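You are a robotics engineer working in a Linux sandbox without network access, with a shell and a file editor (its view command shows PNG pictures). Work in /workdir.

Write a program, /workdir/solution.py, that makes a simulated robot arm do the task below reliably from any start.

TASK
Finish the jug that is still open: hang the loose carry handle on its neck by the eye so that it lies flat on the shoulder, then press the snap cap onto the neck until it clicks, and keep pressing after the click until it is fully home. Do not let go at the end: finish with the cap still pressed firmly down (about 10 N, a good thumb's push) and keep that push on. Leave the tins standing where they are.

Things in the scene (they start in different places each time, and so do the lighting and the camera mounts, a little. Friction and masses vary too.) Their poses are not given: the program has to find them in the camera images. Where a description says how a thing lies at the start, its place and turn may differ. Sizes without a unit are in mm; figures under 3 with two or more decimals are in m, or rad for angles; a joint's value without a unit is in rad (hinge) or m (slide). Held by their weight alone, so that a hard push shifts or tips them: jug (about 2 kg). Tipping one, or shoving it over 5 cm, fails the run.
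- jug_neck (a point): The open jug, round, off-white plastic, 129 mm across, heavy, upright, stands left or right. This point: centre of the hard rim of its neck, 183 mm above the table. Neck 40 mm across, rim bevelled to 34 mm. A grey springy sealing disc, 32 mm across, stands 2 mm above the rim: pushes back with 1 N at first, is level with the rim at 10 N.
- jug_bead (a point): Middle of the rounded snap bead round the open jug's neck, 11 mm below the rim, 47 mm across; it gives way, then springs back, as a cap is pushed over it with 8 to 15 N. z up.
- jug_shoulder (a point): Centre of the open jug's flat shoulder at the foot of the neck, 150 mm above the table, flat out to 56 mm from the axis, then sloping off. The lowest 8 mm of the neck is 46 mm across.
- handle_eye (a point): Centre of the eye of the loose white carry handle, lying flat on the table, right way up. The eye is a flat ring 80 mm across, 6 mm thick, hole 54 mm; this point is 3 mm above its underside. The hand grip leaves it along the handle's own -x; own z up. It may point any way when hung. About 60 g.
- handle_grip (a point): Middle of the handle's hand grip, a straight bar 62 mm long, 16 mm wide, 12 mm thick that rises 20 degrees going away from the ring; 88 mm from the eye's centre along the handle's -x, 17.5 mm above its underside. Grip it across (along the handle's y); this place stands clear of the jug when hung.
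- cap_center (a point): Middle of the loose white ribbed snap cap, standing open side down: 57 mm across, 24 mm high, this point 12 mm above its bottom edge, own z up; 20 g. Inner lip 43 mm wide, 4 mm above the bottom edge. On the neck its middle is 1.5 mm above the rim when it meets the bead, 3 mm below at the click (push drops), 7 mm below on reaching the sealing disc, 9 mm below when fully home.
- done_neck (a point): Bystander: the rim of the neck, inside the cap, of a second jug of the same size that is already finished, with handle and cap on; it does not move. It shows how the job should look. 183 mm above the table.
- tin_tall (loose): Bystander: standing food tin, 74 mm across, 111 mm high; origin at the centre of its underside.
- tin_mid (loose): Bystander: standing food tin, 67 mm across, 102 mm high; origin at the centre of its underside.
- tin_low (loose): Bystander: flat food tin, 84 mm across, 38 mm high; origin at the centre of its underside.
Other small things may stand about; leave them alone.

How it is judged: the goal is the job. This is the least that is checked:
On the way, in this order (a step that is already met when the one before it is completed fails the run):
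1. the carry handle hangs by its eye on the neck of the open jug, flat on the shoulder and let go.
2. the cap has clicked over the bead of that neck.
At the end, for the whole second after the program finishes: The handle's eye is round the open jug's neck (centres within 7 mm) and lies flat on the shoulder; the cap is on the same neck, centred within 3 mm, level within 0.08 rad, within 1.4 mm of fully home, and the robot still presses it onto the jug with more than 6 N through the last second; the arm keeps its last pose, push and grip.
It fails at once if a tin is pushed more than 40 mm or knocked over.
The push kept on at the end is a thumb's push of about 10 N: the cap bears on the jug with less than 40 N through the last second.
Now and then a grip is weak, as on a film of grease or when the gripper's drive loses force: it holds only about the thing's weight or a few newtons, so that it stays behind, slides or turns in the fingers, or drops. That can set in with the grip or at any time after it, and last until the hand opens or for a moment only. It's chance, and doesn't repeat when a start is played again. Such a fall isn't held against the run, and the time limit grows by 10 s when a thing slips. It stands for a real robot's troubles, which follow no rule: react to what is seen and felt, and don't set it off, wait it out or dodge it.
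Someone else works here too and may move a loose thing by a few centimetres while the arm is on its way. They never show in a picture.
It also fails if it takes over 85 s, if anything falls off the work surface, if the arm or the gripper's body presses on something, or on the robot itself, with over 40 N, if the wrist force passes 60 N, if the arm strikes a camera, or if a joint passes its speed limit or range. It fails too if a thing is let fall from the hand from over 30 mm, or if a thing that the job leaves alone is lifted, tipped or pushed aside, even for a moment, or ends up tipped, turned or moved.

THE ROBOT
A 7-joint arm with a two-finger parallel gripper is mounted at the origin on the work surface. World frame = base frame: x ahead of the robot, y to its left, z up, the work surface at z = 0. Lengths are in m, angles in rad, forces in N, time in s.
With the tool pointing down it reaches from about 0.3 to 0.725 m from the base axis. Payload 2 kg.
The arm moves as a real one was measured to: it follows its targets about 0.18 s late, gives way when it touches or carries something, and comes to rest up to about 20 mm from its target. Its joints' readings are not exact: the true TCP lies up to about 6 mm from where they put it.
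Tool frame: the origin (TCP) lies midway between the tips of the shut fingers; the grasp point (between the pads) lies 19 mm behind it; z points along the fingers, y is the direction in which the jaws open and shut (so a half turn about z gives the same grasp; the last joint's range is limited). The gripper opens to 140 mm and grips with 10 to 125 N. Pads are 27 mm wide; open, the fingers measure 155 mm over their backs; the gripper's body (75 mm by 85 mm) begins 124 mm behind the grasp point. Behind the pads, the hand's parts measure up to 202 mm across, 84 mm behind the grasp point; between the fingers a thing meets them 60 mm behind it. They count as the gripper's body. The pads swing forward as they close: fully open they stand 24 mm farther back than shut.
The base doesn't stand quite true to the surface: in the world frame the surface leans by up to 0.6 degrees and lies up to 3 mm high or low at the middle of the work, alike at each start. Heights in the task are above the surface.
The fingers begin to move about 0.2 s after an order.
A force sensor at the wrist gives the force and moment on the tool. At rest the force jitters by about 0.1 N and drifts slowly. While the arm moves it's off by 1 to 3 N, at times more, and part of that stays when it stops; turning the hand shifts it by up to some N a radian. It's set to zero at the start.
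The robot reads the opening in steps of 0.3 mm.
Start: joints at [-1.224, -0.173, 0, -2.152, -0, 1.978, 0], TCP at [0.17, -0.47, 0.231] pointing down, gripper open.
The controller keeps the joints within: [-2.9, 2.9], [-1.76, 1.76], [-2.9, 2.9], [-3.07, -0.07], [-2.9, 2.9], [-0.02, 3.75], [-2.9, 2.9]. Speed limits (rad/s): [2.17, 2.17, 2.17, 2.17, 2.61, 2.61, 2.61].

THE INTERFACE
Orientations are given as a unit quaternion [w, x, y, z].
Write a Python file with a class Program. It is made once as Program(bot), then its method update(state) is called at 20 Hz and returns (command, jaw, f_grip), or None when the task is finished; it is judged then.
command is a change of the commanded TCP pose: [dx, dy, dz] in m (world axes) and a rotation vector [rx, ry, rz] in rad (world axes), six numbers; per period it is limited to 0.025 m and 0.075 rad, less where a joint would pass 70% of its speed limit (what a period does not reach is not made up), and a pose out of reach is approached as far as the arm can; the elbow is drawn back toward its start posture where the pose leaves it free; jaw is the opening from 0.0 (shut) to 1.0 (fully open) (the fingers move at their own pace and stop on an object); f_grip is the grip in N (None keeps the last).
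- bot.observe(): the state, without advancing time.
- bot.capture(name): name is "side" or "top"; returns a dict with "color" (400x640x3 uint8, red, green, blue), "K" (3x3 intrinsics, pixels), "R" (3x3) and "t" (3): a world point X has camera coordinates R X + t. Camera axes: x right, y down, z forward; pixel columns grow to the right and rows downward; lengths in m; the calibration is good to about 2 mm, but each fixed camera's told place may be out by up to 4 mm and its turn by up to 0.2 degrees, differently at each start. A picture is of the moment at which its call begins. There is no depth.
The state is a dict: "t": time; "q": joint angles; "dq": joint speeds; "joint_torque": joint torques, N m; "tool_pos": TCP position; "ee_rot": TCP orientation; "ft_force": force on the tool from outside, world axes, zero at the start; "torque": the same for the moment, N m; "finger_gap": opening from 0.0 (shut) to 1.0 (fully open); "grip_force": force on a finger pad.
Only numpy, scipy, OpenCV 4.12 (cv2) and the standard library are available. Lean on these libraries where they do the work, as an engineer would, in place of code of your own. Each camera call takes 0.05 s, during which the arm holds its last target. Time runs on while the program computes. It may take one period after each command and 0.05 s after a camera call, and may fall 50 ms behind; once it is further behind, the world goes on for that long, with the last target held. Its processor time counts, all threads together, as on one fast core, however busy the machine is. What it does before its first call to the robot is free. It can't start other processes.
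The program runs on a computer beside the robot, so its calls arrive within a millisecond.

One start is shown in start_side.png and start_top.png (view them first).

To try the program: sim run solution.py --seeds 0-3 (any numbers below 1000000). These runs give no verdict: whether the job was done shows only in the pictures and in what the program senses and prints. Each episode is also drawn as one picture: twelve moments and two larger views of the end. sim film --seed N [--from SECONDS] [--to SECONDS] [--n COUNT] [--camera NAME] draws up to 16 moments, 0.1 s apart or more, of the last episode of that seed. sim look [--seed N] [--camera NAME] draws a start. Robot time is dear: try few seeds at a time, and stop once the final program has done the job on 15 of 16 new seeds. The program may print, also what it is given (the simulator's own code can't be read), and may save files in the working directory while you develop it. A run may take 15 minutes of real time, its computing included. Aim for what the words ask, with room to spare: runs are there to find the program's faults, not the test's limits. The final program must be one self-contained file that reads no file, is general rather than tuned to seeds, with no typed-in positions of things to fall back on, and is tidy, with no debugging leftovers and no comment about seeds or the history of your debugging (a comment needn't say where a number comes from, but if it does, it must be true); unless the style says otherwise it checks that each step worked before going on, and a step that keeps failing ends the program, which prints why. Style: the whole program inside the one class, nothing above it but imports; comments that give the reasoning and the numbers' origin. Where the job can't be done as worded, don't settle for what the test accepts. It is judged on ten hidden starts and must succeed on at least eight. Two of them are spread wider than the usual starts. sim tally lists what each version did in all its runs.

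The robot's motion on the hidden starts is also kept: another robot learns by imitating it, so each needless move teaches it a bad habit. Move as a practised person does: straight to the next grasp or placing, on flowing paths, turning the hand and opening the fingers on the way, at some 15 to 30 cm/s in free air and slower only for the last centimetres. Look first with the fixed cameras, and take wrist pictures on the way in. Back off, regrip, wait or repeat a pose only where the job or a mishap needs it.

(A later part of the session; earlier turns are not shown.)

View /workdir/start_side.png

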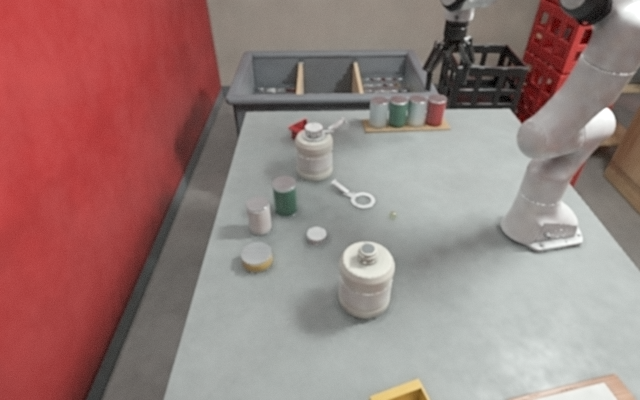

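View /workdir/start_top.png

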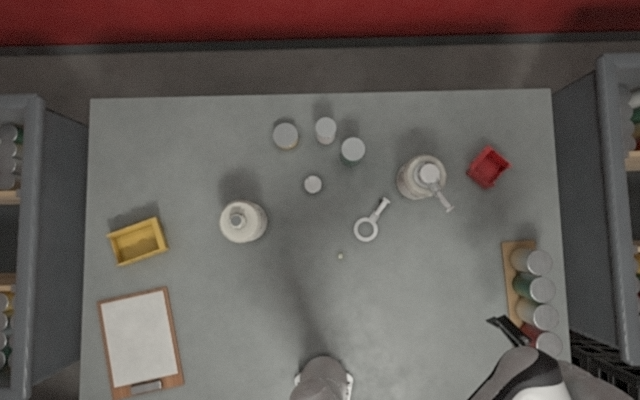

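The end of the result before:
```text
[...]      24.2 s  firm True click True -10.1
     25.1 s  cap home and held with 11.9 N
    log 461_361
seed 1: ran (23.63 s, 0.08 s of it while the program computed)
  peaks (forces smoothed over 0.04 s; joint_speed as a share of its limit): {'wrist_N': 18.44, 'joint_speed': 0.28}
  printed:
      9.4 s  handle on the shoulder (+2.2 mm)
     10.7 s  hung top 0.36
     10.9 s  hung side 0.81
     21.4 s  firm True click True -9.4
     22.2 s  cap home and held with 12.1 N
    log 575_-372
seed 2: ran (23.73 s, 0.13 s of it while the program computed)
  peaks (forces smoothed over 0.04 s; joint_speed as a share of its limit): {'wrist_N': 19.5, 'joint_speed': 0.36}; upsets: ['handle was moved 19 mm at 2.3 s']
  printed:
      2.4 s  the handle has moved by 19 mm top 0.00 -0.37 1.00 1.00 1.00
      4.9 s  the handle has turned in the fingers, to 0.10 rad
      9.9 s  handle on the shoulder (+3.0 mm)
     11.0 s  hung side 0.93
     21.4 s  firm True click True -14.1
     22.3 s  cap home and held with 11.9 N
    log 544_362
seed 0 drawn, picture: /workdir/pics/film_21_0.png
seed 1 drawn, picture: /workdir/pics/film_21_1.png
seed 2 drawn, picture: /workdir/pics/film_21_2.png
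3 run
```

View /workdir/pics/film_21_0.png

```bash
cd /workdir; python3 an.py 544_362 0 25 3; python3 an.py 544_362 tr; python3 an.py 544_362 pic 4 7 a.png M; python3 an.py 544_362 pic 13.5 21 b.png
```

View /workdir/a.png

View /workdir/b.png

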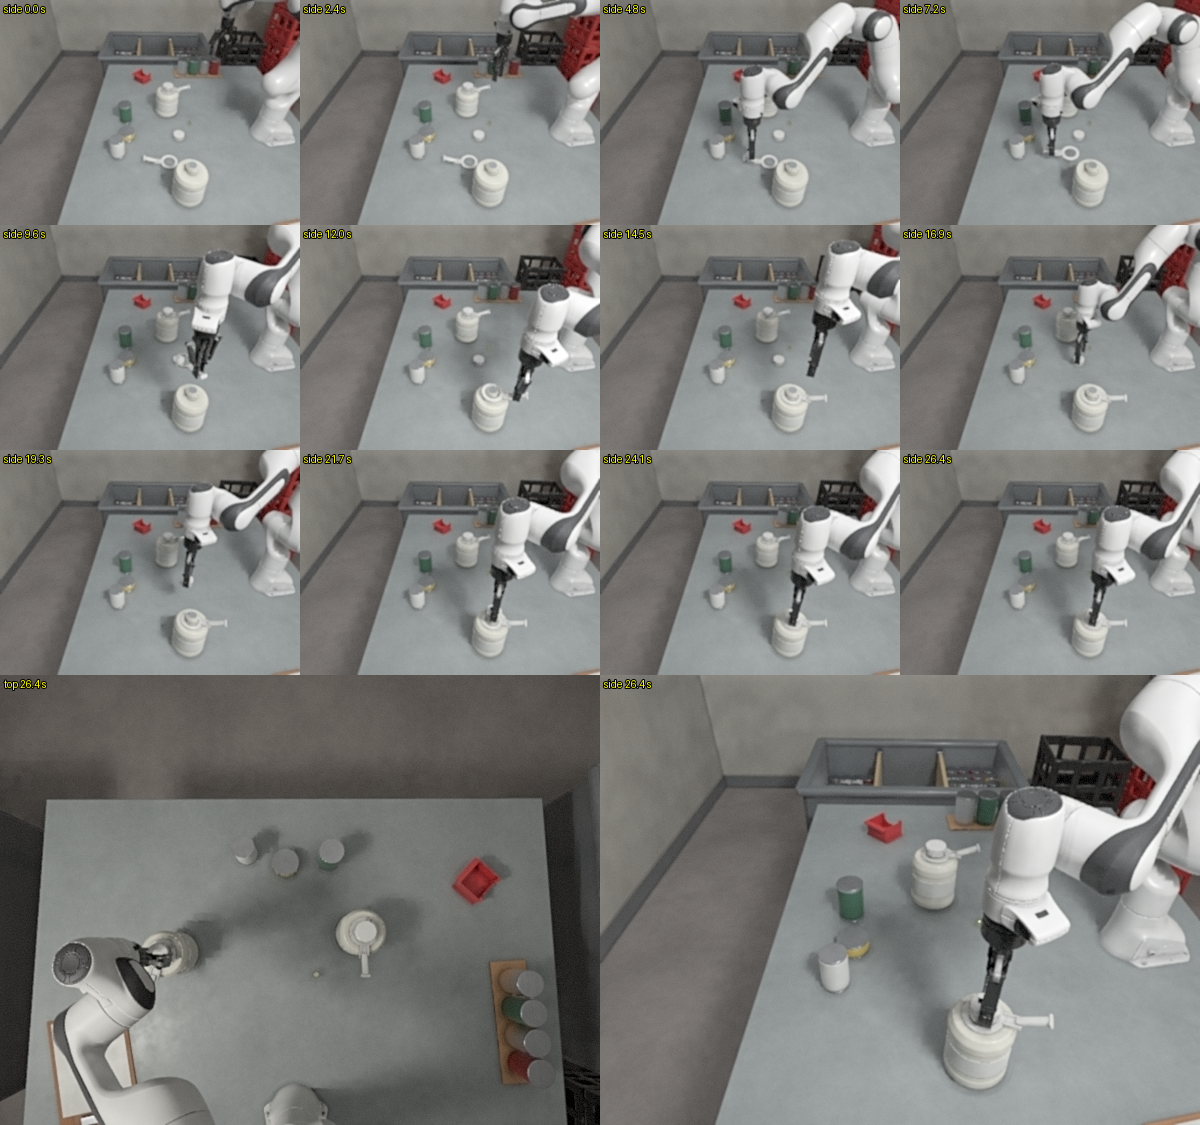

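```text
0.00 andle/grasp/travel p [ 170.  -470.2  229.5] ref-p [ 1.7  2.  -0.7] e [0. 0. 0.] [-3 -1  0] trim [0. 0. 0.] F [0. 0. 0.] g 140 0
0.38 andle/grasp/travel p [ 170.2 -469.9  229.4] ref-p [13.3 15.4 -5.6] e [ 2.9  3.3 -1.2] [-3 -1 17] trim [ 0.3  0.4 -0.1] F [-0.8 -0.9  0.1] g 140 0
0.58 andle/grasp/travel p [ 181.4 -459.1  224.8] ref-p [ 23.8  29.8 -10.3] e [ 2.6  5.1 -1.3] [ 0 -2 31] trim [ 0.4  0.4 -0.2] F [-0.2 -0.6  0.2] g 105 0
0.78 andle/grasp/travel p [ 206.9 -433.6  216.1] ref-p [ 28.4  39.3 -14.5] e [-2.2  3.7 -1.4] [-1  2 46] trim [ 0.4  0.5 -0.2] F [-0.8 -1.   0.9] g 57 0
0.98 andle/grasp/travel p [ 239. -398.  204.] ref-p [ 27.4  39.9 -15.8] e [-5.9  1.2 -1.5] [-1  4 54] trim [ 0.4  0.5 -0.2] F [-0.5  0.4  1.5] g 56 0
1.18 andle/grasp/travel p [ 269.9 -360.1  191. ] ref-p [ 27.6  38.1 -16.3] e [-6.1 -1.  -1.7] [ 0  4 54] trim [ 0.4  0.5 -0.2] F [-0.9 -0.4 -0.6] g 56 0
1.38 andle/grasp/travel p [ 299.1 -323.4  178. ] ref-p [ 29.4  37.4 -17. ] e [-4.2 -1.8 -2.2] [ 1  5 55] trim [ 0.4  0.5 -0.2] F [-0.  -0.  -1.3] g 56 0
1.58 andle/grasp/travel p [ 328.5 -286.5  164.8] ref-p [ 30.9  36.5 -17.7] e [-2.7 -2.6 -2.6] [ 3  7 55] trim [ 0.4  0.5 -0.2] F [ 0.   2.1 -0.2] g 56 0
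1.78 andle/grasp/travel p [ 357.8 -250.4  151.6] ref-p [ 32.6  36.3 -18.9] e [-1.  -2.7 -3.4] [ 6  9 55] trim [ 0.3  0.5 -0.2] F [ 0.   1.4 -0.5] g 56 0
1.98 andle/grasp/travel p [ 387.6 -215.   136. ] ref-p [ 33.6  36.5 -18.4] e [ 0.2 -2.3 -2.2] [ 5 10 56] trim [ 0.3  0.5 -0.2] F [-1.1  1.8 -0.4] g 56 0
2.18 andle/grasp/travel p [ 415.5 -178.6  120.6] ref-p [ 33.3  32.3 -18.1] e [ 2.8 -3.1 -1.8] [ 3  8 55] trim [ 0.4  0.4 -0.2] F [ 0.2  3.6 -0.3] g 56 0
2.38 andle/grasp/travel p [ 442.9 -146.9  106.9] ref-p [ 28.7  23.4 -18.4] e [ 2.7 -3.1 -3. ] [ 6  6 44] trim [ 0.4  0.4 -0.2] F [-1.5  1.8 -0. ] g 56 0
2.58 andle/grasp/travel p [ 464.5 -123.1   92.8] ref-p [ 28.    9.4 -18.3] e [ 5.  -4.2 -3.1] [ 6  5 29] trim [ 0.4  0.4 -0.2] F [-1.1  2.8  0.1] g 56 0
2.78 andle/grasp/travel p [ 486.1 -112.9   80.1] ref-p [ 14.4   0.2 -20.1] e [ 3.  -3.2 -4.3] [ 6  6 11] trim [ 0.6  0.3 -0.4] F [-0.4  2.8 -0.8] g 56 0
2.98 handle/grasp/lower p [ 497.3 -111.2   63.5] ref-p [  4.3  -2.1 -13.5] e [ 1.2 -2.1 -1.7] [ 0  4 -2] trim [ 0.8 -0.2 -0.9] F [-0.  -0.7  0.5] g 56 0
3.18 handle/grasp/lower p [ 499.3 -113.6   49.7] ref-p [ 2.7  0.1 -8.7] e [1.9 0.3 1.4] [-3  0 -1] trim [ 1.2 -0.2 -0.6] F [-0.1 -0.5  0.1] g 56 0
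3.38 handle/grasp/lower p [ 500.7 -113.6   41.5] ref-p [ 1.3  0.1 -9.2] e [1.1 0.2 0.4] [-2 -1 -6] trim [ 1.5 -0.1 -0.5] F [-0.3  0.1  0.4] g 56 0
3.58 handle/grasp/lower p [ 502.1 -113.3   33.6] ref-p [-0.1 -0.2 -8.9] e [-0.1 -0.2 -0.4] [-1  0 -6] trim [ 1.6 -0.1 -0.6] F [-0.1  0.3  0.4] g 56 0
3.78 handle/grasp/lower p [ 502.7 -113.4   25.5] ref-p [-0.6 -0.2 -7.1] e [-0.7 -0.1  0. ] [-1 -1 -4] trim [ 1.4 -0.2 -0.6] F [-0.6  0.6  0.5] g 56 0
3.98 handle/grasp/lower p [ 502.6 -113.3   18.7] ref-p [-0.5 -0.2 -5.4] e [-0.5 -0.2  0.5] [-1 -1 -3] trim [ 1.2 -0.2 -0.5] F [0.1 0.6 0.1] g 56 0
4.13 handle/grasp/lower p [ 502.6 -113.3   14.5] ref-p [-0.5 -0.2 -5.4] e [-0.5 -0.2  0.1] [-2  0 -3] trim [ 1.1 -0.3 -0.5] F [-0.4  0.1  0.3] g 56 0
4.28 handle/grasp/lower p [ 502.5 -113.3   10.3] ref-p [-0.4 -0.2 -4.7] e [-0.4 -0.2  0. ] [-2  0 -2] trim [ 1.  -0.3 -0.5] F [0.1 0.4 0.3] g 56 0
4.43 pick_handle/grasp p [ 502.5 -113.2    6.6] ref-p [-0.5 -0.3 -1.6] e [-0.5 -0.3  0.3] [-2  0 -2] trim [ 0.9 -0.4 -0.4] F [-0.2  0.2  0.2] g 56 0
4.58 pick_handle/grasp p [ 502.3 -113.3    4.5] ref-p [-0.2 -0.3  0.5] e [-0.2 -0.3  1. ] [-1 -1 -2] trim [ 0.8 -0.5 -0.2] F [-0.2  0.3  0.2] g 56 0
4.73 pick_handle/grasp p [ 502.2 -113.4    4.4] ref-p [-0.1 -0.1  0.6] e [-0.1 -0.1  0.7] [ 0 -2 -3] trim [ 0.7 -0.5  0. ] F [-0.  -0.4  0.5] g 21 1
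4.88 hang_handle/travel p [ 502.7 -113.7    5.2] ref-p [-0.6  0.5 13.3] e [-0.6  0.2  1.4] [ 1  0 -2] trim [ 0.6 -0.5  0.2] F [-0.1  0.2 -0.4] g 14 49
5.08 hang_handle/travel p [ 501.  -113.    13.6] ref-p [ 1.4  5.8 31.1] e [1.2 0.5 7.7] [ 2 -8  3] trim [ 0.6 -0.5  0.5] F [-0.   0.  -2.1] g 14 49
5.28 hang_handle/travel p [ 502.9 -107.1   41.3] ref-p [-2.7 14.  23.8] e [-1.   1.   2.6] [ -1 -13   1] trim [ 0.6 -0.4  0.7] F [ 0.1 -0.1  0. ] g 14 49
5.48 hang_handle/travel p [503.9 -92.7  67. ] ref-p [-7.2 28.7 21.4] e [-4.   1.8 -1.6] [ -3  -3 -13] trim [ 0.6 -0.4  0.7] F [-0.6  0.3 -0.2] g 14 49
5.68 hang_handle/travel p [498.9 -62.9  87.6] ref-p [-6.3 40.7 25.5] e [-2.3  1.6  1.2] [ -5  -5 -16] trim [ 0.6 -0.4  0.7] F [ 0.7 -0.6 -1. ] g 14 49
5.88 hang_handle/travel p [495.1 -16.8 113.5] ref-p [-6.6 38.1 21.8] e [-2.5 -4.9 -0.8] [ -5  -4 -18] trim [ 0.6 -0.4  0.7] F [ 0.8 -1.   0.1] g 14 49
6.08 hang_handle/travel p [488.3  27.7 136.4] ref-p [-3.8 38.1 19.7] e [ 0.2 -6.2 -1.4] [ -1   0 -20] trim [ 0.6 -0.4  0.7] F [-1.1  0.3  0.4] g 14 49
6.28 hang_handle/travel p [481.7  69.1 156.4] ref-p [-1.1 41.6 20. ] e [ 2.9 -3.3 -0.5] [  2   3 -19] trim [ 0.6 -0.4  0.7] F [-0.2 -0.1 -0.5] g 14 49
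6.48 hang_handle/travel p [477.3 112.4 177.5] ref-p [-0.5 43.7 18.4] e [ 3.3 -1.8 -1.3] [  4   6 -19] trim [ 0.6 -0.4  0.7] F [0.8 1.3 0.6] g 14 49
6.68 hang_handle/travel p [472.2 157.7 197.3] ref-p [ 0.8 44.2 17.3] e [ 4.6 -1.6 -1.5] [  3   7 -19] trim [ 0.6 -0.4  0.7] F [ 0.   0.7 -1.4] g 14 49
6.88 hang_handle/travel p [467.2 201.9 215.3] ref-p [ 1.8 46.1 16.3] e [ 5.7 -0.  -1.1] [  7   8 -21] trim [ 0.6 -0.4  0.7] F [ 0.9 -0.1  1. ] g 14 49
7.08 hang_handle/travel p [463.  246.3 232.1] ref-p [ 2.3 45.7 13.4] e [ 6.   1.6 -0.9] [ 10  10 -21] trim [ 0.6 -0.4  0.7] F [0.4 0.7 0.4] g 14 49
7.28 hang_handle/travel p [459.  289.4 246.3] ref-p [ 3.6 37.8  6.9] e [ 6.4  1.2 -1.8] [ 12  12 -19] trim [ 0.6 -0.4  0.7] F [0.1 0.  1.2] g 14 49
7.48 hang_handle/travel p [457. 324. 254.] ref-p [ 3.9 28.5 -0.8] e [ 5.8  1.5 -2.1] [ 11  13 -15] trim [ 0.7 -0.4  0.6] F [0.7 0.1 0.1] g 14 49
7.68 hang_handle/travel p [456.7 349.3 253.6] ref-p [ 3. 16. -9.] e [ 4.3  1.  -2. ] [ 10  12 -10] trim [ 1.  -0.3  0.5] F [ 0.6 -0.4  0.3] g 14 49
7.88 hang_handle/travel p [455.7 361.8 244.3] ref-p [  3.9   8.  -16.3] e [ 4.3  1.8 -1. ] [12  2 -4] trim [ 1.6 -0.2  0.3] F [-0.2 -0.7 -0. ] g 14 49
8.08 hang_handle/travel p [460.8 368.3 229.4] ref-p [ -0.9   1.6 -17.4] e [-1.1  0.4 -2. ] [6 4 1] trim [ 1.6 -0.   0.1] F [0.5 0.3 0.6] g 14 49
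8.28 hang_handle/lower p [461.8 369.8 209.8] ref-p [-1.7  0.1 -6.8] e [-1.9 -0.1  3.5] [ 3 -1  2] trim [ 1.2 -0.1  0.5] F [-0.3 -0.3 -0.9] g 14 49
8.48 hang_handle/lower p [461.2 369.4 201.2] ref-p [-1.   0.4 -7.2] e [-1.2  0.4  2. ] [ 4 -1  1] trim [0.9 0.  1.1] F [ 0.3 -0.2  0.3] g 14 49
8.68 hang_handle/lower p [460.7 369.5 194.8] ref-p [-0.4  0.4 -9.8] e [-0.5  0.3 -0.8] [4 2 1] trim [0.7 0.1 1.1] F [-0.1  0.3  0.2] g 14 49
8.88 hang_handle/lower p [460.3 369.4 186. ] ref-p [-0.   0.4 -9.3] e [-0.1  0.4 -0.9] [3 3 2] trim [0.7 0.2 0.8] F [-0.4  0.1  0.1] g 14 49
9.08 hang_handle/lower p [460.5 369.4 176.6] ref-p [-0.2  0.5 -6.8] e [-0.2  0.5  0.3] [3 2 2] trim [0.7 0.3 0.8] F [-0.2  0.  -0.1] g 14 49
9.28 hang_handle/lower p [460.2 369.5 169.3] ref-p [ 0.2  0.6 -5.1] e [0.1 0.4 0.8] [2 1 3] trim [0.6 0.4 1. ] F [-0.1 -0.2  0. ] g 14 49
9.48 hang_handle/lower p [460.2 369.9 164.1] ref-p [ 0.3  0.5 -4.5] e [0.2 0.2 0.3] [1 0 2] trim [0.7 0.5 1.1] F [-0.4  0.2 -0.1] g 14 49
9.68 hang_handle/lower p [460.8 370.1 159.7] ref-p [-0.1  0.6 -3.9] e [-0.3  0.3  0. ] [1 0 2] trim [0.6 0.5 1.1] F [ 0.  -0.   0.1] g 14 49
9.88 _handle/push_until p [460.7 370.3 157.8] ref-p [-0.2  0.3 -3.1] e [-0.   0.4 -1.8] [2 1 2] trim [0.6 0.6 1.1] F [-2.  -1.   5.8] g 14 50
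10.03 hang_handle/let_go p [460.8 370.3 157.9] ref-p [-0.   0.  -0.1] e [-0.   0.  -0.1] [4 2 1] trim [0.6 0.6 1.1] F [-2.  -0.7  4.9] g 14 50
10.18 hang_handle/let_go p [460.6 370.4 158. ] ref-p [ 0.1 -0.1 -0.2] e [ 0.1 -0.1 -0.2] [2 0 1] trim [0.6 0.6 1. ] F [-0.4 -0.1  0.4] g 24 0
10.33 k_cap/grasp/travel p [460.5 370.4 157.8] ref-p [ 0.2 -0.1 13.5] e [ 0.2 -0.1  1.6] [-1 -3  0] trim [0.7 0.5 1.1] F [-0.2  0.1  0.3] g 50 0
10.53 k_cap/grasp/travel p [460.9 369.9 168.4] ref-p [ 0.2 -0.2 32.1] e [-0.1  0.3  5.4] [-1 -2  1] trim [0.7 0.5 1.4] F [-0.2  0.6 -0.5] g 72 0
10.73 k_cap/grasp/travel p [460.6 368.7 200.1] ref-p [ 2.5 -2.9 33.6] e [0.7 0.5 2. ] [ 2 -2  1] trim [0.7 0.5 1.5] F [-0.4  0.4  0.3] g 90 0
10.93 k_cap/grasp/travel p [462.3 364.6 237.4] ref-p [ 5.8 -8.1 16.4] e [ 1.3  0.3 -5.5] [-1  2  1] trim [0.7 0.5 1.4] F [-0.6  0.2  2. ] g 90 0
11.13 k_cap/grasp/travel p [467.7 354.7 258.2] ref-p [  8. -12.   4.] e [ 0.9  1.1 -6.6] [-3  5  1] trim [0.8 0.6 0.9] F [-0.8  0.5  1.3] g 90 0
11.33 k_cap/grasp/travel p [476.5 340.5 263.7] ref-p [ 10.1 -18.1  -1.8] e [-0.4  1.3 -3.1] [-2  4  1] trim [0.8 0.7 0.6] F [-1.1 -0.1  0.4] g 90 0
11.53 k_cap/grasp/travel p [488.4 322.  263.3] ref-p [ 15.1 -30.9 -11.9] e [-0.9 -1.3 -3.1] [-1  3 -1] trim [0.8 0.7 0.5] F [-0.2  0.5  0.9] g 90 0
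11.73 k_cap/grasp/travel p [505.7 290.6 253.9] ref-p [ 19.  -38.6 -22.8] e [-1.2 -1.2 -4.4] [-2  0 -2] trim [0.8 0.7 0.5] F [-0.3  1.3  1.2] g 90 0
11.93 k_cap/grasp/travel p [527.  248.7 234.3] ref-p [ 18.4 -34.9 -26.7] e [-2.3  3.3 -3.9] [-5  3 -1] trim [0.8 0.7 0.5] F [ 0.3 -0.5  1.8] g 90 0
12.13 k_cap/grasp/travel p [547.7 210.  209.7] ref-p [ 18.1 -33.7 -27.3] e [-2.3  3.9 -2.4] [-3  3 -1] trim [0.8 0.7 0.5] F [ 0.6 -0.1 -0.5] g 90 0
12.33 k_cap/grasp/travel p [566.9 174.8 183.1] ref-p [ 18.7 -35.3 -27.3] e [-1.3  1.7 -1. ] [-4  1 -1] trim [0.8 0.7 0.5] F [0.5 0.1 0.8] g 90 0
12.53 k_cap/grasp/travel p [585.6 138.5 156.8] ref-p [ 19.4 -34.8 -28.7] e [-0.   1.2 -1.1] [-7  1 -1] trim [0.8 0.7 0.5] F [ 0.3 -0.6 -0.4] g 90 0
12.73 k_cap/grasp/travel p [602.2 102.6 129.1] ref-p [ 18.6 -28.  -26.2] e [ 2.2  2.2 -0.7] [-8  1  0] trim [0.8 0.7 0.5] F [ 0.9 -0.6  0.8] g 90 0
12.93 k_cap/grasp/travel p [617.8  73.2 104.1] ref-p [ 13.6 -18.2 -22.9] e [ 2.1  3.  -0.6] [-8  0  2] trim [0.8 0.7 0.5] F [-0.1 -0.4  0.5] g 90 0
13.13 k_cap/grasp/travel p [629.2  54.2  82.2] ref-p [  6.3  -6.7 -19.6] e [ 1.1  2.9 -0.4] [-7  0  2] trim [0.8 0.8 0.4] F [ 0.1 -0.   0.6] g 90 0
13.33 ck_cap/grasp/lower p [634.5  46.6  62.9] ref-p [  1.1   0.6 -11.9] e [0.  2.6 0.7] [-3  0  0] trim [0.9 1.2 0.5] F [-0.2  0.1 -0.3] g 90 0
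13.53 ck_cap/grasp/lower p [635.6  46.5  50. ] ref-p [ 0.   0.7 -8. ] e [-0.1  1.   1.6] [-1 -2 -1] trim [0.9 1.5 0.8] F [-0.2  0.3  0.2] g 90 0
13.73 ck_cap/grasp/lower p [636.5  47.1  43. ] ref-p [ -0.9   0.1 -10. ] e [-0.9  0.1 -0.9] [ 0  0 -2] trim [0.7 1.6 0.8] F [-0.   0.   0.2] g 90 0
13.93 ck_cap/grasp/lower p [636.3  47.7  34.4] ref-p [-0.7 -0.5 -9.4] e [-0.7 -0.5 -1.2] [ 1  0 -3] trim [0.5 1.5 0.5] F [0.2 0.2 0.1] g 90 0
14.13 ck_cap/grasp/lower p [635.9  48.   25.4] ref-p [-0.3 -0.8 -7. ] e [-0.3 -0.8 -0.1] [ 0  0 -4] trim [0.4 1.3 0.3] F [0.2 0.3 0.4] g 90 0
14.28 ck_cap/grasp/lower p [635.9  47.2  20. ] ref-p [-0.3 -0.  -7.1] e [-0.3 -0.  -0.1] [ 1  0 -3] trim [0.3 1.2 0.3] F [-0.   0.2  0. ] g 90 0
14.43 ck_cap/grasp/lower p [636.1  46.9  14.7] ref-p [-0.5  0.3 -6.3] e [-0.5  0.3 -0.2] [ 0  0 -2] trim [0.2 1.3 0.2] F [-0.  -0.3 -0.1] g 90 0
14.58 ck_cap/grasp/lower p [636.   47.1   9.7] ref-p [-0.4  0.1 -5.1] e [-0.4  0.1  0. ] [-1  0 -2] trim [0.1 1.3 0.2] F [-0.3  0.4  0. ] g 90 0
14.73 pick_cap/grasp p [636.1  47.1   5.8] ref-p [-0.5  0.1 -2.8] e [-0.5  0.1  0.1] [ 0  0 -2] trim [-0.   1.4  0.2] F [-0.1  0.1  0.3] g 90 0
14.88 pick_cap/grasp p [636.   48.1   3. ] ref-p [-0.4 -0.9  0. ] e [-0.4 -0.9  0.8] [-2 -1 -3] trim [-0.2  1.2  0.4] F [-0.2  0.2 -0.2] g 90 0
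15.03 pick_cap/grasp p [635.9  47.8   2.7] ref-p [-0.3 -0.6  0.3] e [-0.3 -0.6  0.5] [-2 -1 -1] trim [-0.3  1.   0.6] F [-0.2 -0.1 -0. ] g 68 0
15.18 fit_cap/travel p [637.6  47.9   5.8] ref-p [-2.  -0.7  4.4] e [-2.  -0.7 -2.4] [-2  4  0] trim [-0.6  0.8  0.2] F [-0.1  0.3  0.5] g 54 62
15.38 fit_cap/travel p [636.3  47.6   8.8] ref-p [-1.4 -0.2 25.7] e [-0.8 -0.4  5.8] [ 0  1 -1] trim [-0.8  0.8  0.3] F [-0.4  0.4 -0.8] g 57 6
15.58 fit_cap/travel p [633.4  47.6  31.5] ref-p [-0.2  2.6 42.9] e [1.2 0.3 9.1] [ 2 -7  1] trim [-0.8  0.7  0.4] F [-0.3  0.1 -1. ] g 57 2
15.78 fit_cap/travel p [633.2  51.3  75. ] ref-p [-3.1  8.6 36.6] e [-0.5  0.7  3.4] [ 1 -7  2] trim [-0.8  0.8  0.5] F [-0.   0.3  0.9] g 57 2
15.98 fit_cap/travel p [630.4  63.  117.5] ref-p [-5.5 14.4 21.6] e [-1.1 -0.3 -4.6] [-4 -2  3] trim [-0.8  0.8  0.4] F [ 0.3 -0.9  0.6] g 57 2
16.18 fit_cap/travel p [623.5  81.3 142.6] ref-p [-6.5 23.5 20.5] e [ 0.3  0.  -1.9] [-4 -2  3] trim [-0.8  0.7  0.4] F [-0.6 -0.1 -0.2] g 57 2
16.38 fit_cap/travel p [614.8 110.3 163.8] ref-p [-9.4 35.2 21.8] e [0.5 0.6 1.3] [-4 -5  4] trim [-0.8  0.7  0.4] F [ 0.2 -1.2  0.6] g 57 2
16.58 fit_cap/travel p [602.7 152.8 186.7] ref-p [-9.9 37.  16.6] e [ 1.2 -2.2 -0. ] [-4 -4  3] trim [-0.8  0.7  0.4] F [ 0.4 -0.7 -0.1] g 57 2
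16.78 fit_cap/travel p [588.2 198.6 205.4] ref-p [-8.4 36.6 12.4] e [ 3.2 -4.1 -1.2] [-3 -3  2] trim [-0.8  0.7  0.4] F [-1.2 -0.3 -0.3] g 57 2
16.98 fit_cap/travel p [573.8 242.1 219.5] ref-p [-6.6 37.5  9.6] e [ 4.7 -2.3 -1. ] [-2 -2  2] trim [-0.8  0.7  0.4] F [-0.1 -0.2 -0.9] g 57 2
17.18 fit_cap/travel p [560.5 284.4 231. ] ref-p [-3.4 30.9  4.6] e [ 6.  -2.3 -1.9] [-1  0  1] trim [-0.8  0.7  0.4] F [-1.5 -0.3  0.1] g 57 2
17.38 fit_cap/travel p [551.  319.  236.3] ref-p [-1.2 22.3  0.6] e [ 5.7 -2.5 -1.3] [0 1 0] trim [-0.7  0.7  0.4] F [-0.6  1.5  0.3] g 57 2
17.58 fit_cap/travel p [545.6 343.3 236.3] ref-p [ 0.4 12.3 -5.2] e [ 4.4 -2.1 -1. ] [0 2 1] trim [-0.4  0.5  0.3] F [0.5 0.5 0.5] g 57 2
17.78 fit_cap/travel p [542.1 355.8 230. ] ref-p [  3.1   3.1 -10.9] e [ 4.4 -1.7 -0.9] [ 2 -3  1] trim [0.4 0.1 0.1] F [-0.8  0.6 -0.5] g 57 2
17.98 fit_cap/lower p [545.6 359.9 218.8] ref-p [-0.3 -0.9 -7.7] e [-0.2 -1.8  0.1] [-2 -1  2] trim [ 0.8 -0.2  0. ] F [0.4 0.  0.6] g 57 2
18.18 fit_cap/lower p [546.4 360.  207.6] ref-p [-0.9 -1.1 -5.2] e [-1.  -1.2  2.5] [-2 -2  3] trim [ 0.6 -0.5  0.6] F [ 0.6 -0.2 -0.2] g 57 2
18.38 fit_cap/lower p [546.6 359.1 201.6] ref-p [-1.  -0.2 -6.5] e [-1.2 -0.2  0.3] [-2 -1  4] trim [ 0.3 -0.7  0.9] F [ 0.1 -0.3  0.2] g 57 2
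18.58 fit_cap/lower p [546.  358.5 195.2] ref-p [-0.3  0.4 -6.3] e [-0.4  0.4 -0.6] [-1  0  4] trim [ 0.1 -0.6  0.9] F [-0.2  0.2 -0.2] g 57 2
18.78 fit_cap/lower p [545.4 358.8 189.3] ref-p [ 0.4  0.1 -5.4] e [ 0.3  0.1 -0.7] [0 1 3] trim [ 0.1 -0.5  0.7] F [ 0.   0.4 -0. ] g 57 2
18.98 fit_cap/lower p [545.5 358.9 183.8] ref-p [ 0.2 -0.  -4. ] e [ 0.3 -0.  -0.1] [0 1 3] trim [ 0.2 -0.5  0.6] F [-0.4  0.3 -0.4] g 57 2
19.18 fit_cap/lower p [545.8 358.7 179.5] ref-p [-0.1  0.3 -3.1] e [-0.1  0.3  0.1] [1 1 3] trim [ 0.2 -0.5  0.6] F [-0.4  0.1  0.1] g 57 2
19.38 fit_cap/lower p [546.  358.6 177.2] ref-p [-0.3  0.3 -3.9] e [-0.3  0.3 -1. ] [1 3 2] trim [ 0.2 -0.4  0.5] F [-0.1  0.2  0.1] g 57 2
19.58 fit_cap/lower p [546.1 358.7 174.7] ref-p [-0.4  0.3 -4.4] e [-0.4  0.3 -1.7] [1 3 1] trim [ 0.1 -0.4  0.1] F [-0.5  0.1  0.3] g 57 2
19.73 fit_cap/push_until p [546.6 360.  173.7] ref-p [-1.  -1.  -6.8] e [-0.9 -1.  -2.9] [-2  5  1] trim [ 0.  -0.4 -0.1] F [-0.6 -0.   3. ] g 54 65
19.88 fit_cap/push_until p [546.7 360.  173.4] ref-p [ -1.3  -1.1 -10.3] e [-1.1 -1.1 -5.8] [-2  5  1] trim [ 0.  -0.4 -0.1] F [-1.3 -0.2  5.2] g 54 65
20.03 fit_cap/push_until p [546.7 360.1 173.1] ref-p [ -1.7  -1.3 -13.8] e [-1.3 -1.2 -9.1] [-2  5  1] trim [ 0.  -0.4 -0.1] F [-1.7 -0.7  7.6] g 54 65
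20.18 fit_cap/push_until p [546.8 360.1 172.7] ref-p [ -2.3  -1.6 -17.1] e [ -1.7  -1.3 -12.4] [-2  6  1] trim [ 0.  -0.4 -0.1] F [-2.4 -1.   9.7] g 54 65
20.33 fit_cap/push_until p [546.9 360.2 172.2] ref-p [ -2.9  -1.9 -20.4] e [ -2.2  -1.5 -15.6] [-3  6  1] trim [ 0.  -0.4 -0.1] F [-2.6 -1.6 12. ] g 54 65
20.48 fit_cap/push_until p [546.9 360.2 171.3] ref-p [ -3.6  -2.3 -22.8] e [ -2.8  -1.8 -18.4] [-3  7  1] trim [ 0.  -0.4 -0.1] F [-2.9 -1.5 13.2] g 54 66
20.63 fit_cap/push_until p [546.6 359.9 166.2] ref-p [ -3.5  -2.  -21.5] e [ -3.1  -1.9 -16.9] [-4  8  0] trim [ 0.  -0.4 -0.1] F [0.6 1.4 0.3] g 54 64
20.78 fit_cap/push_until p [547.3 360.6 163.1] ref-p [ -4.7  -3.  -21.5] e [ -4.2  -2.7 -17.4] [-7 13  1] trim [ 0.  -0.4 -0.1] F [-3.2 -2.  15.4] g 54 66
20.93 fit_cap/push_until p [547.3 360.5 163.1] ref-p [ -5.2  -3.3 -23.9] e [ -4.6  -2.9 -20.6] [-7 13  1] trim [ 0.  -0.4 -0.1] F [-2.2 -1.3 14.4] g 54 66
21.08 fit_cap/push_until p [547.2 360.5 163. ] ref-p [ -5.8  -3.7 -25.7] e [ -5.1  -3.2 -23.1] [-7 13  1] trim [ 0.  -0.4 -0.1] F [-2.5 -1.5 15.9] g 54 66
21.23 fit_cap/push_until p [547.3 360.5 163. ] ref-p [ -6.4  -4.  -27. ] e [ -5.7  -3.6 -25.1] [-8 14  1] trim [ 0.  -0.4 -0.1] F [-2.7 -1.4 16.5] g 54 66
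21.38 fit_cap/push_until p [547.2 360.6 163. ] ref-p [ -7.   -4.4 -27.9] e [ -6.2  -3.9 -26.5] [-9 16  1] trim [ 0.  -0.4 -0.1] F [-2.4 -1.4 17. ] g 54 66
21.53 fit_cap/hold p [547.3 360.6 163.1] ref-p [ -7.5  -4.7 -24.2] e [ -6.9  -4.3 -26.9] [-10  18   1] trim [ 0.  -0.4 -0.1] F [-2.1 -1.3 16.6] g 54 66
21.68 fit_cap/hold p [547.3 360.6 163.2] ref-p [ -7.9  -4.9 -21.9] e [ -7.4  -4.6 -25. ] [-11  19   1] trim [ 0.  -0.4 -0.1] F [-1.5 -0.9 14.5] g 54 66
21.83 fit_cap/hold p [547.3 360.6 163.2] ref-p [ -8.2  -5.1 -20.1] e [ -7.8  -4.8 -22.6] [-11  19   1] trim [ 0.  -0.4 -0.1] F [-1.2 -0.8 13.6] g 54 66
21.98 fit_cap/hold p [547.3 360.6 163.3] ref-p [ -8.5  -5.3 -18.8] e [ -8.1  -5.  -20.7] [-11  19   1] trim [ 0.  -0.4 -0.1] F [-1.1 -0.7 12.9] g 54 66
22.13 fit_cap/hold p [547.3 360.6 163.3] ref-p [ -8.7  -5.4 -18.1] e [ -8.4  -5.2 -19.3] [-11  19   1] trim [ 0.  -0.4 -0.1] F [-1.  -0.7 12.4] g 54 65
22.28 fit_cap/hold p [547.3 360.6 163.3] ref-p [ -8.9  -5.5 -17.6] e [ -8.7  -5.4 -18.4] [-11  19   1] trim [ 0.  -0.4 -0.1] F [-1.  -0.5 12.1] g 54 65
4.93 side 0.89 [ 85.8  -1.4 -12.7] 0.053 [ 2.1  3.2  3.5  4.9 25.1  5. ]
5.13 top 0.72 [88.2  3.  -8.7] 0.055 [ 0.5  0.5  1.4  4.9 25.9  5. ]
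5.33 side 0.90 [88.   3.1 -8.5] 0.045 [ 0.7  0.8  1.   4.8 17.2  4.9]
5.53 top 0.75 [88.1  3.6 -8.3] 0.044 [ 0.5  0.5  1.2  4.8 18.9  4.9]
5.73 side 0.83 [88.   3.6 -8. ] 0.044 [ 0.7  0.7  0.9  4.8 17.3  4.9]
5.93 top 0.50 [87.8  4.1 -7.9] 0.044 [ 0.5  0.5  1.1  4.8 19.   4.9]
6.13 side 0.90 [87.8  4.1 -7.9] 0.032 [ 0.6  0.8  0.9  4.7 15.9  4.9]
6.33 top 0.41 [87.2  3.9 -8. ] 0.033 [ 0.6  0.6  1.1  4.7 17.8  4.9]
6.53 side 0.86 [87.1  4.  -8. ] 0.026 [ 0.6  0.8  0.9  4.6 15.6  4.9]
6.73 top 0.41 [86.9  4.4 -7.8] 0.026 [ 0.6  0.6  1.1  4.6 17.5  4.9]
6.93 side 0.89 [86.5  4.2 -7.3] 0.024 [ 0.5  0.8  0.9  4.5 15.3  4.9]
7.13 top 0.53 [85.8  4.  -7.6] 0.023 [ 0.5  0.6  1.   4.5 17.1  4.9]
7.33 side 0.89 [85.5  3.9 -7.2] 0.018 [ 0.5  0.8  0.9  4.5 15.5  4.8]
7.53 top 0.52 [85.8  4.6 -6.8] 0.019 [ 0.6  0.6  1.   4.5 17.3  4.8]
7.73 side 0.89 [85.1  4.3 -6.3] 0.015 [ 0.5  0.8  0.9  4.4 16.   4.8]
7.93 top 0.75 [84.8  4.7 -6.1] 0.015 [ 0.5  0.6  1.   4.4 17.6  4.8]
8.13 side 0.86 [84.7  4.5 -5.8] 0.013 [ 0.5  0.7  0.9  4.3 17.1  4.8]
8.33 top 0.74 [84.7  4.6 -5.8] 0.012 [ 0.5  0.6  1.   4.3 18.5  4.8]
8.53 side 0.86 [84.8  4.4 -5.5] 0.011 [ 0.5  0.7  0.9  4.3 17.6  4.8]
8.73 top 0.69 [84.7  4.5 -5.4] 0.012 [ 0.5  0.6  1.   4.3 19.   4.8]
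8.93 side 0.88 [84.8  4.4 -5.2] 0.007 [ 0.5  0.7  0.9  4.2 17.2  4.8]
9.13 top 0.74 [84.5  3.9 -5.6] 0.007 [ 0.5  0.6  1.   4.2 18.7  4.8]
9.33 side 0.84 [84.5  3.7 -5.3] 0.010 [ 0.6  0.7  0.9  4.2 17.7  4.7]
9.53 top 0.70 [84.3  3.3 -5.6] 0.011 [ 0.5  0.6  1.   4.2 19.2  4.7]
9.73 side 0.68 [84.3  3.5 -5.9] 0.013 [ 0.5  0.7  1.   4.2 18.3  4.7]
15.28 side 0.69 [ 0.7  3.5 -5.7] 0.000 [ 0.6  0.3  1.4  0.  27.8  0. ]
15.48 side 0.71 [ 0.7  3.5 -5.6] 0.001 [ 0.5  0.3  1.1  0.  26.1  0. ]
15.68 side 0.69 [ 0.5  3.5 -5.7] -0.002 [ 0.5  0.3  1.   0.  24.7  0. ]
15.88 side 0.76 [ 0.9  3.5 -6. ] -0.002 [ 0.5  0.3  0.9  0.  23.8  0. ]
16.08 side 0.76 [ 0.4  3.5 -6. ] -0.003 [ 0.5  0.3  0.8  0.  23.3  0. ]
16.28 side 0.77 [ 0.5  3.5 -5.9] -0.003 [ 0.5  0.3  0.8  0.  22.4  0. ]
16.48 side 0.77 [ 0.3  3.5 -6. ] -0.003 [ 0.4  0.3  0.8  0.  21.8  0. ]
16.68 side 0.75 [ 0.1  3.5 -6.1] -0.002 [ 0.4  0.3  0.8  0.  21.3  0. ]
16.88 side 0.71 [-0.1  3.5 -5.9] -0.001 [ 0.5  0.3  0.8  0.  21.   0. ]
17.08 side 0.74 [-0.4  3.5 -5.9] 0.001 [ 0.4  0.3  0.9  0.  20.7  0. ]
17.28 side 0.70 [-0.7  3.5 -5.6] 0.003 [ 0.4  0.3  0.9  0.  20.4  0. ]
17.48 side 0.72 [-0.8  3.5 -5.2] 0.002 [ 0.4  0.3  0.9  0.  20.1  0. ]
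17.68 side 0.68 [-0.9  3.5 -5. ] -0.000 [ 0.4  0.3  1.   0.  19.8  0. ]
17.88 side 0.67 [-1.1  3.5 -4.8] 0.000 [ 0.4  0.3  1.   0.  19.6  0. ]
18.08 side 0.51 [-1.2  3.5 -4.8] 0.000 [ 0.5  0.3  1.   0.  19.7  0. ]
18.28 side 0.40 [-1.5  3.5 -4.7] -0.001 [ 0.5  0.3  1.1  0.  20.   0. ]
18.48 side 0.38 [-1.5  3.5 -4.7] -0.001 [ 0.6  0.3  1.1  0.  20.5  0. ]
18.68 side 0.40 [-1.3  3.5 -4.6] -0.003 [ 0.6  0.3  1.1  0.  20.8  0. ]
18.88 side 0.24 [-1.3  3.5 -4.6] -0.003 [ 0.8  0.3  1.2  0.  21.4  0. ]
19.08 side 0.26 [-1.3  3.5 -4.6] -0.003 [ 0.9  0.3  1.3  0.  22.   0. ]
19.28 side 0.20 [-1.3  3.5 -4.6] -0.003 [ 1.   0.3  1.4  0.  22.6  0. ]
19.48 side 0.08 [-1.3  3.5 -4.6] -0.003 [ 1.2  0.3  1.5  0.  23.1  0. ]
```

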